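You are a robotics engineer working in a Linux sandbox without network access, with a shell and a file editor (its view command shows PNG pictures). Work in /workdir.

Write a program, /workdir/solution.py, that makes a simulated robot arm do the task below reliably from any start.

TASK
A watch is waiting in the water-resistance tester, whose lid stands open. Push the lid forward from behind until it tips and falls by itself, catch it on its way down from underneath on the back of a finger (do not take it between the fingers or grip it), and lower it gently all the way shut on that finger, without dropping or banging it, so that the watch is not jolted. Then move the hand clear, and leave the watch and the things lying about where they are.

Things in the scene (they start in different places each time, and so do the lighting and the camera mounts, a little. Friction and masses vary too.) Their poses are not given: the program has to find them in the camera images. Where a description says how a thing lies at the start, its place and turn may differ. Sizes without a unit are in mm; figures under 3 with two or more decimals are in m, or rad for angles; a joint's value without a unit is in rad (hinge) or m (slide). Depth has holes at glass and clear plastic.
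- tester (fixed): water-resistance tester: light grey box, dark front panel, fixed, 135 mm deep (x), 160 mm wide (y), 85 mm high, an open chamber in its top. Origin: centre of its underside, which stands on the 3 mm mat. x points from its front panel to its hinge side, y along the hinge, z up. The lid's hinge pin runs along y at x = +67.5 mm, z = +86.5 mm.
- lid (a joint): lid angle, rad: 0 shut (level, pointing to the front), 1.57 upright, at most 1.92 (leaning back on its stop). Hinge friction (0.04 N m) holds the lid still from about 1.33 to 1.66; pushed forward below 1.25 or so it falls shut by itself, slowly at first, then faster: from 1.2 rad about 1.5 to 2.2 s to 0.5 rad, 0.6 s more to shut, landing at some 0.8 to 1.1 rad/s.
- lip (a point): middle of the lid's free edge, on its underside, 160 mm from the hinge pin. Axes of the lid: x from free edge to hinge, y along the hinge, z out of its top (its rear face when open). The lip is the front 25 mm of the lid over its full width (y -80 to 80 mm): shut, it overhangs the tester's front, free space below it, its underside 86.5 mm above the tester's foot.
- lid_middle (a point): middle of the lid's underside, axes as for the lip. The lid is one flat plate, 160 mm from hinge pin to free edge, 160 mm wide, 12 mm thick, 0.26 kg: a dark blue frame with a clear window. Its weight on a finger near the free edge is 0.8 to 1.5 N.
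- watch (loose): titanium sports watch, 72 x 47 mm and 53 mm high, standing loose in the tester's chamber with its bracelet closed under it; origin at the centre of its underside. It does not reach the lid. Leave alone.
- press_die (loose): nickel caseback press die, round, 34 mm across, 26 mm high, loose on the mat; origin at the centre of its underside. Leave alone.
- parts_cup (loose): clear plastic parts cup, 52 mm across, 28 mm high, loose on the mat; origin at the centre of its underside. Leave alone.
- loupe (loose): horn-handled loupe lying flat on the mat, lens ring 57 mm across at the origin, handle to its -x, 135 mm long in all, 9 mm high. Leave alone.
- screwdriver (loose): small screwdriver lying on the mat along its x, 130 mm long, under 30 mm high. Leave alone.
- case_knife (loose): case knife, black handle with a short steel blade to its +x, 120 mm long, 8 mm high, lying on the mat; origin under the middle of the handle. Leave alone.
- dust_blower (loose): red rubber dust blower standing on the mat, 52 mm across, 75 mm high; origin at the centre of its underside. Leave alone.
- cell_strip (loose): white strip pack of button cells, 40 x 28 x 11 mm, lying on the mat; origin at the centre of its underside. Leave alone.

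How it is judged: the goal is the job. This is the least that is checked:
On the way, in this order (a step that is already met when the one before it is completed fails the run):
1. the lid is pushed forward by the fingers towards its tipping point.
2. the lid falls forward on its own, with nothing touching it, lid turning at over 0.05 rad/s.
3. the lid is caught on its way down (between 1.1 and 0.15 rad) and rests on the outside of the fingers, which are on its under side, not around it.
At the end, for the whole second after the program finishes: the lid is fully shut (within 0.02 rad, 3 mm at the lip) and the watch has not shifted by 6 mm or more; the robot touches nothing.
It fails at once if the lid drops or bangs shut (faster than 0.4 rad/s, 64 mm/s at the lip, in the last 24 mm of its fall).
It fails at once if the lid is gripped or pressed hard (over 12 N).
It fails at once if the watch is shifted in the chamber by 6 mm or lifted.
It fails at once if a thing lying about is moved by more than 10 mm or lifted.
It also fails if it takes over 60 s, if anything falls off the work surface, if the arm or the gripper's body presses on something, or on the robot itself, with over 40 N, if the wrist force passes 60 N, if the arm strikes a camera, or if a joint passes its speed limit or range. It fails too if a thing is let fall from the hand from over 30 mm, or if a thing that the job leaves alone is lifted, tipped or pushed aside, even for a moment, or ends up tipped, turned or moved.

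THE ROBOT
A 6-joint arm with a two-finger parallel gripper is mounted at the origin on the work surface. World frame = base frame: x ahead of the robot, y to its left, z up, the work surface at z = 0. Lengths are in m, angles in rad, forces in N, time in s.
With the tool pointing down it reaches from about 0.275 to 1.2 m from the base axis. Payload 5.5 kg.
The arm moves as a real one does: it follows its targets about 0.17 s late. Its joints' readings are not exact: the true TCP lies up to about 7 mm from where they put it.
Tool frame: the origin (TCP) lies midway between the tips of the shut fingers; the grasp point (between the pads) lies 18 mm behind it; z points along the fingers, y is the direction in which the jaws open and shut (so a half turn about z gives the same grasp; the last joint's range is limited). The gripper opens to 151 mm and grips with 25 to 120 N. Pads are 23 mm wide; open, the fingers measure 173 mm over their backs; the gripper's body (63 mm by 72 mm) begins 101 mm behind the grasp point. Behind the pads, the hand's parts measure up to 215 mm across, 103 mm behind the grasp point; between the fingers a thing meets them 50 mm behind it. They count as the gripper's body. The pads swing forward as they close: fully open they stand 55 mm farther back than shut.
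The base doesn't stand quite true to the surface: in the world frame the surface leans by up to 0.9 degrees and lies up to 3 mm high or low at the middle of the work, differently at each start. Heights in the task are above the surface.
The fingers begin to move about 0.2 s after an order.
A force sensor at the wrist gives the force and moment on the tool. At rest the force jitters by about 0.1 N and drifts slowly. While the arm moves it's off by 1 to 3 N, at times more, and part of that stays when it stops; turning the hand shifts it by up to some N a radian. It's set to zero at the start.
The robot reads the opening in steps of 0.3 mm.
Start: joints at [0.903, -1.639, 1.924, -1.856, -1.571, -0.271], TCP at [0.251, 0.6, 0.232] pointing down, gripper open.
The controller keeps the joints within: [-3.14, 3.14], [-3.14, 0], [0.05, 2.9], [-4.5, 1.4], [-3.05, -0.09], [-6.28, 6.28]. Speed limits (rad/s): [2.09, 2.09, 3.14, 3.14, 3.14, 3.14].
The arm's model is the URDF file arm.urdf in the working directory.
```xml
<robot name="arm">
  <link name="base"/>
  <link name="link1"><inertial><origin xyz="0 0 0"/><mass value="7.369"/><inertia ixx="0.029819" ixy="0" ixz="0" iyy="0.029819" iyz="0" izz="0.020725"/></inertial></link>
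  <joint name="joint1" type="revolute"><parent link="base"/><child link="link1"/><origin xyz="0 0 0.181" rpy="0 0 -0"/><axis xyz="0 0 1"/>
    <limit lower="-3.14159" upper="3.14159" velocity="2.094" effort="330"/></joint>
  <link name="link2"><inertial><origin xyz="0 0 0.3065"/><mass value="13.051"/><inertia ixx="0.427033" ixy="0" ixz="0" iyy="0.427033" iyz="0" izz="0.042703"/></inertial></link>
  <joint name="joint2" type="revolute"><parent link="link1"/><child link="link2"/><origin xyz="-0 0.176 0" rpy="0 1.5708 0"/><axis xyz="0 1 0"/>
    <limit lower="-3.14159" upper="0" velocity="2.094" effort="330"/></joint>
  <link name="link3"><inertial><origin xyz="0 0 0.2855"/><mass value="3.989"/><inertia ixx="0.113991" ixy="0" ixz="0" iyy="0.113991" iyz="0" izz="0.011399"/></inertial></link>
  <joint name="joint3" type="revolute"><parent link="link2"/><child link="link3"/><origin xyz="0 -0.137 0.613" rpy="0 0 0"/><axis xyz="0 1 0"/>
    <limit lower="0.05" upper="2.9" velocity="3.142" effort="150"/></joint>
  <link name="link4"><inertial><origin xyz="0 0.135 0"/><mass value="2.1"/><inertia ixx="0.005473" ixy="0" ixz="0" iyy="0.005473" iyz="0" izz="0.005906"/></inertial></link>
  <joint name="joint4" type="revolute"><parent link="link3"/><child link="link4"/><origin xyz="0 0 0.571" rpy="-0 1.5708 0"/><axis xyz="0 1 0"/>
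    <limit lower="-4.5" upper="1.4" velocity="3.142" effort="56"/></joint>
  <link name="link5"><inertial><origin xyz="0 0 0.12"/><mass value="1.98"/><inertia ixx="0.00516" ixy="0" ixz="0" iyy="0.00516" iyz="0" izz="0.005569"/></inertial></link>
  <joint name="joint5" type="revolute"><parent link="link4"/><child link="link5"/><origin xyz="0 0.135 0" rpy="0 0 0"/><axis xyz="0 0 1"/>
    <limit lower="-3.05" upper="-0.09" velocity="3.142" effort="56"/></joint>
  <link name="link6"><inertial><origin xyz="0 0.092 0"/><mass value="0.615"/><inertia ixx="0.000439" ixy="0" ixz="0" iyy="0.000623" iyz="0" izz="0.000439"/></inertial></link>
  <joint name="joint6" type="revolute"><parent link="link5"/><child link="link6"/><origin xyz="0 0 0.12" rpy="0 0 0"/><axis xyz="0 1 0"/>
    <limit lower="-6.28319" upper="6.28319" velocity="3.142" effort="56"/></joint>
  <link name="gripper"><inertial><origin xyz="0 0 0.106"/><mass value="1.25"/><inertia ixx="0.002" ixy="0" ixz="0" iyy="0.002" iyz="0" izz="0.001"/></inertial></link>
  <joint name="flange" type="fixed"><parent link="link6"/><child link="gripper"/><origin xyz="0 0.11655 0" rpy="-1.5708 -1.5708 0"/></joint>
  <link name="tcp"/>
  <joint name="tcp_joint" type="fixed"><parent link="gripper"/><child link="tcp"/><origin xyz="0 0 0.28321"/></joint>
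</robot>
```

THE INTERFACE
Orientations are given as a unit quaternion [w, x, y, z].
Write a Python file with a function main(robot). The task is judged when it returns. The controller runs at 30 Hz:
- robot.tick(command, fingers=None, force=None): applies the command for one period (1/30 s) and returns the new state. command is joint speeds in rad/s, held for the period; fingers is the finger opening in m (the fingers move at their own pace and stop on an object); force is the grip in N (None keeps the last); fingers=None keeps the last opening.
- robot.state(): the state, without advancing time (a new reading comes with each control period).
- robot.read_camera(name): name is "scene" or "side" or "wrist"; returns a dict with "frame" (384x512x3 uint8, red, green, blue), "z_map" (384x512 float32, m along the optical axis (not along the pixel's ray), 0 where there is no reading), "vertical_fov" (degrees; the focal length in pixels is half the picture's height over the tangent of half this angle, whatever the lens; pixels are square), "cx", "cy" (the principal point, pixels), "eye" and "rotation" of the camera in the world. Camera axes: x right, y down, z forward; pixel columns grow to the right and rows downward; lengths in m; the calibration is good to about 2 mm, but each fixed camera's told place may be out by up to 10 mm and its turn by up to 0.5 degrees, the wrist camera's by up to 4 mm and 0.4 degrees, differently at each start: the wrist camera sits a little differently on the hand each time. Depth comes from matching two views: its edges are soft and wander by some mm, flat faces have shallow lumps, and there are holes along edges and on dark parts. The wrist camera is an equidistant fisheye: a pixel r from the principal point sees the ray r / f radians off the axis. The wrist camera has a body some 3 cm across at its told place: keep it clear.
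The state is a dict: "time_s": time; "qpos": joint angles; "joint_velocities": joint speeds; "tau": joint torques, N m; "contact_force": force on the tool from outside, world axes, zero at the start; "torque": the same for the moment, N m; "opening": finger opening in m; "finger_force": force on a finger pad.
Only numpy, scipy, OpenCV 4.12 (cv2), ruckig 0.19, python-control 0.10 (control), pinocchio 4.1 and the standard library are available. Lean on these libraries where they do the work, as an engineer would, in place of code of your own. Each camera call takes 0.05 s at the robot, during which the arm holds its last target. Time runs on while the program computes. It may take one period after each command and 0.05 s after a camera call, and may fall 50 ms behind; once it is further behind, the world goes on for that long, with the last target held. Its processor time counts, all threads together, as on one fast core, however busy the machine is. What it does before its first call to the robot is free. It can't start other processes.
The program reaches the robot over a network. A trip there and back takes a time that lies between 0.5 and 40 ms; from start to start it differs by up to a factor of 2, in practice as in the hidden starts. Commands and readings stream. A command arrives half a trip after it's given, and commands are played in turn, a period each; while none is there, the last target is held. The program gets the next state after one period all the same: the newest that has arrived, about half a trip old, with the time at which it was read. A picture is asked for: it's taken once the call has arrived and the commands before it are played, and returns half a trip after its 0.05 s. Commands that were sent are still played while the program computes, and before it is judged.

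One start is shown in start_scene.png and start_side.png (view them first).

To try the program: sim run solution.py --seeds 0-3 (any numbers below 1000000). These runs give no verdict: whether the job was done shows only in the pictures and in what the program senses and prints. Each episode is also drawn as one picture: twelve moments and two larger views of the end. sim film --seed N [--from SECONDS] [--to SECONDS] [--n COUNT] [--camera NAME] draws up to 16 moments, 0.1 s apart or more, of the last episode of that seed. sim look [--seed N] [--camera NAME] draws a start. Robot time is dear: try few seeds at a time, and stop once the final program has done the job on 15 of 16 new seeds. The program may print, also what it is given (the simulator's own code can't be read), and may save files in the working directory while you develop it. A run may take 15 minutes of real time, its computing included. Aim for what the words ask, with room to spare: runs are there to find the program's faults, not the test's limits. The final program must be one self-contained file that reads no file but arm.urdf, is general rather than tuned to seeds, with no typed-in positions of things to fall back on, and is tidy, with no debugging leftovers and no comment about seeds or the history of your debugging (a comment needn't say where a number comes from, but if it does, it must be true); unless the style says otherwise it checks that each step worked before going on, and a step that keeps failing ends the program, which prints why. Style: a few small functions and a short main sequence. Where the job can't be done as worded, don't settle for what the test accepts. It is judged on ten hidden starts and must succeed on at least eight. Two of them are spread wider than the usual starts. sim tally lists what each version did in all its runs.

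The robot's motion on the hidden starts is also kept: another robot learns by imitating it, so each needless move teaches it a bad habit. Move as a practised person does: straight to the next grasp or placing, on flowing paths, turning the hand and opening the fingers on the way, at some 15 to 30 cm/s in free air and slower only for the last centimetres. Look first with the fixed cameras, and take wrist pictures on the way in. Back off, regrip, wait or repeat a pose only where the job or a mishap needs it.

View /workdir/start_scene.png

View /workdir/start_side.png

```bash
cd /workdir; ls -la; sim --help; cat arm.urdf | head -50; nproc; python -c "import matplotlib; print(1)"
```

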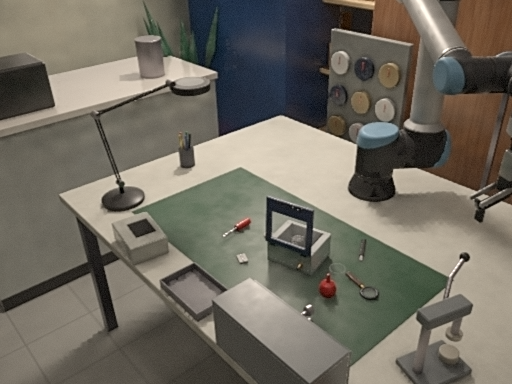

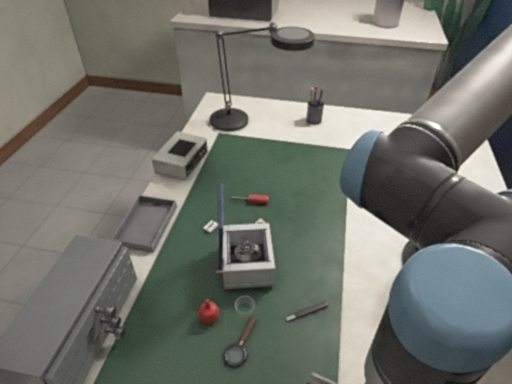

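```text
total 548
drwxr-xr-x  3 agent agent   4096 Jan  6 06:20 .
drwxr-xr-x 23 root  root    4096 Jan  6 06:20 ..
-rw-r--r--  1 agent agent   2863 Jan  1  1970 arm.urdf
drwxr-xr-x  2 agent agent   4096 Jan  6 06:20 pics
-rw-r--r--  1 agent agent 288636 Jan  1  1970 start_scene.png
-rw-r--r--  1 agent agent 251141 Jan  1  1970 start_side.png
usage: sim [-h] {run,look,film,tally} ...

positional arguments:
  {run,look,film,tally}

options:
  -h, --help            show this help message and exit
<robot name="arm">
  <link name="base"/>
  <link name="link1"><inertial><origin xyz="0 0 0"/><mass value="7.369"/><inertia ixx="0.029819" ixy="0" ixz="0" iyy="0.029819" iyz="0" izz="0.020725"/></inertial></link>
  <joint name="joint1" type="revolute"><parent link="base"/><child link="link1"/><origin xyz="0 0 0.181" rpy="0 0 -0"/><axis xyz="0 0 1"/>
    <limit lower="-3.14159" upper="3.14159" velocity="2.094" effort="330"/></joint>
  <link name="link2"><inertial><origin xyz="0 0 0.3065"/><mass value="13.051"/><inertia ixx="0.427033" ixy="0" ixz="0" iyy="0.427033" iyz="0" izz="0.042703"/></inertial></link>
  <joint name="joint2" type="revolute"><parent link="link1"/><child link="link2"/><origin xyz="-0 0.176 0" rpy="0 1.5708 0"/><axis xyz="0 1 0"/>
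    <limit lower="-3.14159" upper="0" velocity="2.094" effort="330"/></joint>
  <link name="link3"><inertial><origin xyz="0 0 0.2855"/><mass value="3.989"/><inertia ixx="0.113991" ixy="0" ixz="0" iyy="0.113991" iyz="0" izz="0.011399"/></inertial></link>
  <joint name="joint3" type="revolute"><parent link="link2"/><child link="link3"/><origin xyz="0 -0.137 0.613" rpy="0 0 0"/><axis xyz="0 1 0"/>
    <limit lower="0.05" upper="2.9" velocity="3.142" effort="150"/></joint>
  <link name="link4"><inertial><origin xyz="0 0.135 0"/><mass value="2.1"/><inertia ixx="0.005473" ixy="0" ixz="0" iyy="0.005473" iyz="0" izz="0.005906"/></inertial></link>
  <joint name="joint4" type="revolute"><parent link="link3"/><child link="link4"/><origin xyz="0 0 0.571" rpy="-0 1.5708 0"/><axis xyz="0 1 0"/>
    <limit lower="-4.5" upper="1.4" velocity="3.142" effort="56"/></joint>
  <link name="link5"><inertial><origin xyz="0 0 0.12"/><mass value="1.98"/><inertia ixx="0.00516" ixy="0" ixz="0" iyy="0.00516" iyz="0" izz="0.005569"/></inertial></link>
  <joint name="joint5" type="revolute"><parent link="link4"/><child link="link5"/><origin xyz="0 0.135 0" rpy="0 0 0"/><axis xyz="0 0 1"/>
    <limit lower="-3.05" upper="-0.09" velocity="3.142" effort="56"/></joint>
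  <link name="link6"><inertial><origin xyz="0 0.092 0"/><mass value="0.615"/><inertia ixx="0.000439" ixy="0" ixz="0" iyy="0.000623" iyz="0" izz="0.000439"/></inertial></link>
  <joint name="joint6" type="revolute"><parent link="link5"/><child link="link6"/><origin xyz="0 0 0.12" rpy="0 0 0"/><axis xyz="0 1 0"/>
    <limit lower="-6.28319" upper="6.28319" velocity="3.142" effort="56"/></joint>
  <link name="gripper"><inertial><origin xyz="0 0 0.106"/><mass value="1.25"/><inertia ixx="0.002" ixy="0" ixz="0" iyy="0.002" iyz="0" izz="0.001"/></inertial></link>
  <joint name="flange" type="fixed"><parent link="link6"/><child link="gripper"/><origin xyz="0 0.11655 0" rpy="-1.5708 -1.5708 0"/></joint>
  <link name="tcp"/>
  <joint name="tcp_joint" type="fixed"><parent link="gripper"/><child link="tcp"/><origin xyz="0 0 0.28321"/></joint>
</robot>4
1
```

```bash
cd /workdir; for c in run look film tally; do sim $c --help; done; ls pics; sim look --seed 1; sim look --seed 2; sim look --seed 1 --camera wrist
```

```text
usage: sim run [-h] [--seeds SEEDS] [--film] program

positional arguments:
  program

options:
  -h, --help     show this help message and exit
  --seeds SEEDS
  --film
usage: sim look [-h] [--seed SEED] [--camera CAMERA]

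options:
  -h, --help       show this help message and exit
  --seed SEED
  --camera CAMERA
usage: sim film [-h] [--seed SEED] [--from START] [--to STOP] [--n N]
                [--camera CAMERA]

options:
  -h, --help       show this help message and exit
  --seed SEED
  --from START
  --to STOP
  --n N
  --camera CAMERA
usage: sim tally [-h] [program]

positional arguments:
  program

options:
  -h, --help  show this help message and exit
picture: /workdir/pics/look_1.png
picture: /workdir/pics/look_2.png
picture: /workdir/pics/look_3.png
```

View /workdir/pics/look_1.png

View /workdir/pics/look_2.png

View /workdir/pics/look_3.png

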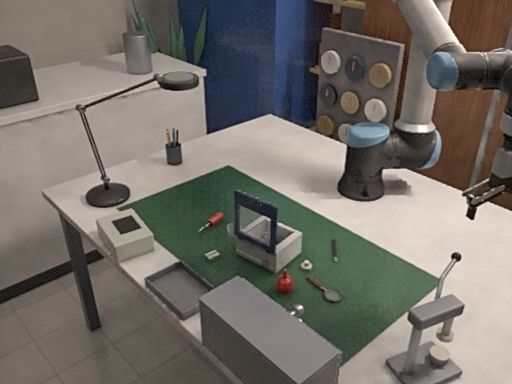

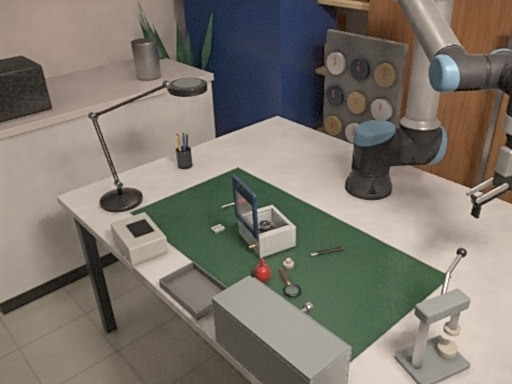

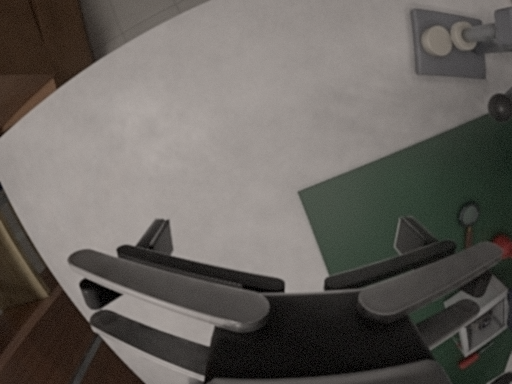

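```bash
cd /workdir; mkdir -p dev data; cat > dev/grab.py <<'E'
import numpy as np, pickle, time, os
def main(robot):
    d={'state':robot.state()}
    for c in ('scene','side','wrist'):
        d[c]=robot.read_camera(c)
    d['scene2']=robot.read_camera('scene')
    n=len([f for f in os.listdir('data') if f.startswith('g')])
    pickle.dump(d,open('data/g%02d.pkl'%n,'wb'))
    print(n,d['state'])
    for c in ('scene','side','wrist'):
        print(c,{k:v for k,v in d[c].items() if k not in('frame','z_map')})
E
sim run dev/grab.py --seeds 0-7; ls data
```

```text
seed 0: ran (1.5 s)
  peaks (forces smoothed over 0.04 s; joint_speed as a share of its limit): {'wrist_N': 0.04, 'joint_speed': 0.0}
  printed:
    2 {'time_s': 0.0, 'qpos': array([ 0.9029989 , -1.63870037,  1.92420195, -1.85629956, -1.57079815,
           -0.27100294]), 'joint_velocities': array([ 0.00050884, -0.00053154, -0.00093817, -0.00075812, -0.00111204,
            0.00014431]), 'tau': array([ 1.32885735e-02, -4.12622372e+01, -4.69662962e+01, -4.51446169e+00,
           -7.11524561e-03,  1.50211179e-02]), 'contact_force': array([0., 0., 0.]), 'torque': array([-4.26050118e-05, -5.99466128e-04,  3.62623295e-04]), 'finger_force': 0.0, 'opening': 0.15092}
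    scene {'vertical_fov': 42.70184680224034, 'cx': 261.8564530807766, 'cy': 201.72665409332396, 'eye': array([1.44630495, 1.00645121, 1.02764469]), 'rotation': array([-0.17810017,  0.30660645,  0.82056223, -0.44827496])}
    side {'vertical_fov': 51.64624290930704, 'cx': 259.69639293839754, 'cy': 186.23364727497716, 'eye': array([0.37175363, 0.79987774, 0.9259154 ]), 'rotation': array([ 0.03670151, -0.10299673,  0.90841805, -0.40351123])}
    wrist {'vertical_fov': 65.70646984690485, 'cx': 257.8072615332504, 'cy': 188.43405540630036, 'eye': array([0.26451305, 0.68742833, 0.4552194 ]), 'rotation': array([ 0.15856327,  0.96749961, -0.1943529 , -0.0320804 ])}
seed 1: ran (1.5 s)
  peaks (forces smoothed over 0.04 s; joint_speed as a share of its limit): {'wrist_N': 0.03, 'joint_speed': 0.0}
  printed:
    0 {'time_s': 0.0, 'qpos': array([ 0.90300035, -1.63869923,  1.92420004, -1.85630094, -1.57079776,
           -0.27099938]), 'joint_velocities': array([-0.0001407 ,  0.00050066, -0.00102376, -0.0003169 ,  0.00206791,
            0.00074174]), 'tau': array([-6.41429785e-01, -4.00890990e+01, -4.71819786e+01, -4.55532844e+00,
            2.22483316e-02,  3.48989335e-02]), 'contact_force': array([0., 0., 0.]), 'torque': array([0.00694815, 0.00463184, 0.00261814]), 'finger_force': 0.0, 'opening': 0.15092}
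    scene {'vertical_fov': 42.70184680224034, 'cx': 261.8564530807766, 'cy': 201.72665409332396, 'eye': array([1.46257439, 0.99554532, 0.96198912]), 'rotation': array([-0.18390283,  0.30980512,  0.8134242 , -0.45666357])}
    side {'vertical_fov': 51.64624290930704, 'cx': 259.69639293839754, 'cy': 186.23364727497716, 'eye': array([0.38276948, 0.82225854, 0.93236675]), 'rotation': array([ 0.03826421, -0.08370671,  0.91003649, -0.40418142])}
    wrist {'vertical_fov': 65.70646984690485, 'cx': 257.8072615332504, 'cy': 188.43405540630036, 'eye': array([0.26451313, 0.68742829, 0.45521916]), 'rotation': array([ 0.1585633 ,  0.96749958, -0.19435303, -0.0320804 ])}
seed 2: ran (1.51 s)
  peaks (forces smoothed over 0.04 s; joint_speed as a share of its limit): {'wrist_N': 0.03, 'joint_speed': 0.0}
  printed:
    1 {'time_s': 0.0, 'qpos': array([ 0.90300211, -1.63869913,  1.92420094, -1.8562997 , -1.57079911,
           -0.27099831]), 'joint_velocities': array([-0.00054219, -0.00065134,  0.00078861,  0.00069268,  0.00060774,
           -0.00078988]), 'tau': array([ 1.69574157e-01, -4.16264480e+01, -4.69116284e+01, -4.50433194e+00,
           -5.60621886e-04, -2.69167157e-02]), 'contact_force': array([0., 0., 0.]), 'torque': array([-0.00010666,  0.00100941,  0.00076119]), 'finger_force': 0.0, 'opening': 0.15092}
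    scene {'vertical_fov': 42.70184680224034, 'cx': 261.8564530807766, 'cy': 201.72665409332396, 'eye': array([1.46140306, 1.01391816, 1.0110695 ]), 'rotation': array([-0.16730567,  0.31706279,  0.81585475, -0.4537191 ])}
    side {'vertical_fov': 51.64624290930704, 'cx': 259.69639293839754, 'cy': 186.23364727497716, 'eye': array([0.36605174, 0.81792418, 0.96141537]), 'rotation': array([ 0.04697443, -0.1008538 ,  0.91039892, -0.39849181])}
    wrist {'vertical_fov': 65.70646984690485, 'cx': 257.8072615332504, 'cy': 188.43405540630036, 'eye': array([0.26451308, 0.68742858, 0.45521891]), 'rotation': array([ 0.15856331,  0.96749961, -0.19435287, -0.03208037])}
seed 3: ran (1.55 s, 0.05 s of it while the program computed)
  peaks (forces smoothed over 0.04 s; joint_speed as a share of its limit): {'wrist_N': 0.03, 'joint_speed': 0.0}
  printed:
    3 {'time_s': 0.0, 'qpos': array([ 0.9030009 , -1.63869933,  1.92419991, -1.85630018, -1.57079574,
           -0.27100004]), 'joint_velocities': array([-0.0008675 ,  0.00071424, -0.0012863 ,  0.00171016, -0.00182735,
           -0.00076596]), 'tau': array([ 7.82149594e-01, -4.19128556e+01, -4.68723587e+01, -4.45300289e+00,
            5.91048476e-02, -5.37954427e-03]), 'contact_force': array([0., 0., 0.]), 'torque': array([-0.0054699 ,  0.00085674,  0.00416984]), 'finger_force': 0.0, 'opening': 0.15092}
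    scene {'vertical_fov': 42.70184680224034, 'cx': 261.8564530807766, 'cy': 201.72665409332396, 'eye': array([1.44957685, 1.00548684, 1.01578897]), 'rotation': array([-0.16499229,  0.31584113,  0.81715286, -0.45308181])}
    side {'vertical_fov': 51.64624290930704, 'cx': 259.69639293839754, 'cy': 186.23364727497716, 'eye': array([0.33730068, 0.83130414, 0.91738988]), 'rotation': array([ 0.04778269, -0.092806  ,  0.90077148, -0.42156209])}
    wrist {'vertical_fov': 65.70646984690485, 'cx': 257.8072615332504, 'cy': 188.43405540630036, 'eye': array([0.26451301, 0.68742844, 0.45521928]), 'rotation': array([ 0.15856329,  0.9674996 , -0.1943529 , -0.03208033])}
seed 4: ran (1.5 s)
  peaks (forces smoothed over 0.04 s; joint_speed as a share of its limit): {'wrist_N': 0.03, 'joint_speed': 0.0}
  printed:
    5 {'time_s': 0.0, 'qpos': array([ 0.90300057, -1.63869912,  1.92420057, -1.85629896, -1.57079744,
           -0.27100027]), 'joint_velocities': array([-0.00017644,  0.00037967, -0.00038566, -0.00066093, -0.00073313,
            0.00016678]), 'tau': array([-4.66182382e-01, -4.02186942e+01, -4.71980463e+01, -4.54443139e+00,
           -3.69662752e-02, -2.03072367e-02]), 'contact_force': array([0., 0., 0.]), 'torque': array([ 0.00097032, -0.00181481,  0.00849245]), 'finger_force': 0.0, 'opening': 0.15092}
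    scene {'vertical_fov': 42.70184680224034, 'cx': 261.8564530807766, 'cy': 201.72665409332396, 'eye': array([1.47053508, 1.03635439, 0.99503764]), 'rotation': array([-0.17978584,  0.31460584,  0.80874809, -0.46327826])}
    side {'vertical_fov': 51.64624290930704, 'cx': 259.69639293839754, 'cy': 186.23364727497716, 'eye': array([0.39499592, 0.7954801 , 0.94798055]), 'rotation': array([ 0.02599321, -0.07942516,  0.91289079, -0.39955775])}
    wrist {'vertical_fov': 65.70646984690485, 'cx': 257.8072615332504, 'cy': 188.43405540630036, 'eye': array([0.26451303, 0.68742823, 0.45521924]), 'rotation': array([ 0.15856333,  0.9674996 , -0.19435289, -0.03208034])}
seed 5: ran (1.5 s)
  peaks (forces smoothed over 0.04 s; joint_speed as a share of its limit): {'wrist_N': 0.05, 'joint_speed': 0.0}
  printed:
    4 {'time_s': 0.0, 'qpos': array([ 0.90300086, -1.63870057,  1.92420008, -1.85630199, -1.57079724,
           -0.27100197]), 'joint_velocities': array([ 2.48330066e-04,  1.40052303e-03,  2.76446945e-04, -2.01395520e-03,
            1.22690039e-03, -4.54480555e-05]), 'tau': array([ 2.00574474e-02, -4.17323122e+01, -4.69550613e+01, -4.47158378e+00,
           -5.56857595e-02,  1.74959962e-02]), 'contact_force': array([0., 0., 0.]), 'torque': array([-0.00817305, -0.00287455, -0.00069728]), 'finger_force': 0.0, 'opening': 0.15092}
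    scene {'vertical_fov': 42.70184680224034, 'cx': 261.8564530807766, 'cy': 201.72665409332396, 'eye': array([1.45455199, 0.99234194, 1.01281816]), 'rotation': array([-0.17967493,  0.29358416,  0.82237212, -0.45302246])}
    side {'vertical_fov': 51.64624290930704, 'cx': 259.69639293839754, 'cy': 186.23364727497716, 'eye': array([0.35228364, 0.80562606, 0.94879119]), 'rotation': array([ 0.05056833, -0.0840708 ,  0.90950066, -0.40395977])}
    wrist {'vertical_fov': 65.70646984690485, 'cx': 257.8072615332504, 'cy': 188.43405540630036, 'eye': array([0.26451317, 0.68742857, 0.45521916]), 'rotation': array([ 0.15856328,  0.96749959, -0.19435298, -0.03208033])}
seed 6: ran (1.5 s)
  peaks (forces smoothed over 0.04 s; joint_speed as a share of its limit): {'wrist_N': 0.04, 'joint_speed': 0.0}
  printed:
    7 {'time_s': 0.0, 'qpos': array([ 0.90299883, -1.63870074,  1.92420029, -1.85630071, -1.57079961,
           -0.2709984 ]), 'joint_velocities': array([-0.00074989,  0.00134304, -0.00024228, -0.00041603, -0.00091836,
            0.00029179]), 'tau': array([-5.66023799e-01, -4.04669594e+01, -4.71432605e+01, -4.50067129e+00,
            1.83728443e-02,  1.67380747e-02]), 'contact_force': array([0., 0., 0.]), 'torque': array([ 0.0010109 , -0.00546954,  0.00377145]), 'finger_force': 0.0, 'opening': 0.15092}
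    scene {'vertical_fov': 42.70184680224034, 'cx': 261.8564530807766, 'cy': 201.72665409332396, 'eye': array([1.4593979 , 1.00993963, 1.0038616 ]), 'rotation': array([-0.17710526,  0.30768438,  0.81724732, -0.45395029])}
    side {'vertical_fov': 51.64624290930704, 'cx': 259.69639293839754, 'cy': 186.23364727497716, 'eye': array([0.380036  , 0.80945245, 0.93902089]), 'rotation': array([ 0.02923114, -0.09496013,  0.90571576, -0.41207654])}
    wrist {'vertical_fov': 65.70646984690485, 'cx': 257.8072615332504, 'cy': 188.43405540630036, 'eye': array([0.26451308, 0.6874283 , 0.45521918]), 'rotation': array([ 0.15856342,  0.96749957, -0.19435296, -0.03208042])}
seed 7: ran (1.5 s)
  peaks (forces smoothed over 0.04 s; joint_speed as a share of its limit): {'wrist_N': 0.03, 'joint_speed': 0.0}
  printed:
    6 {'time_s': 0.0, 'qpos': array([ 0.90299925, -1.63869899,  1.92419988, -1.85630268, -1.5707975 ,
           -0.27100144]), 'joint_velocities': array([-5.02406558e-04,  1.87367982e-04,  5.27188286e-04, -6.15629486e-05,
            1.50824654e-03, -1.02684027e-03]), 'tau': array([ 4.00796192e-01, -4.19556255e+01, -4.68768450e+01, -4.40506326e+00,
           -2.19087843e-02, -5.19605658e-02]), 'contact_force': array([0., 0., 0.]), 'torque': array([ 0.00644544, -0.00224661, -0.0059511 ]), 'finger_force': 0.0, 'opening': 0.15092}
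    scene {'vertical_fov': 42.70184680224034, 'cx': 261.8564530807766, 'cy': 201.72665409332396, 'eye': array([1.43228086, 0.9891133 , 0.99513581]), 'rotation': array([-0.16858295,  0.31755699,  0.81366263, -0.45682652])}
    side {'vertical_fov': 51.64624290930704, 'cx': 259.69639293839754, 'cy': 186.23364727497716, 'eye': array([0.34546408, 0.79404481, 0.94927466]), 'rotation': array([ 0.05157302, -0.08313126,  0.91653138, -0.38781394])}
    wrist {'vertical_fov': 65.70646984690485, 'cx': 257.8072615332504, 'cy': 188.43405540630036, 'eye': array([0.26451304, 0.68742816, 0.45521893]), 'rotation': array([ 0.15856342,  0.96749955, -0.19435307, -0.03208043])}
8 run
g00.pkl
g01.pkl
g02.pkl
g03.pkl
g04.pkl
g05.pkl
g06.pkl
g07.pkl
```

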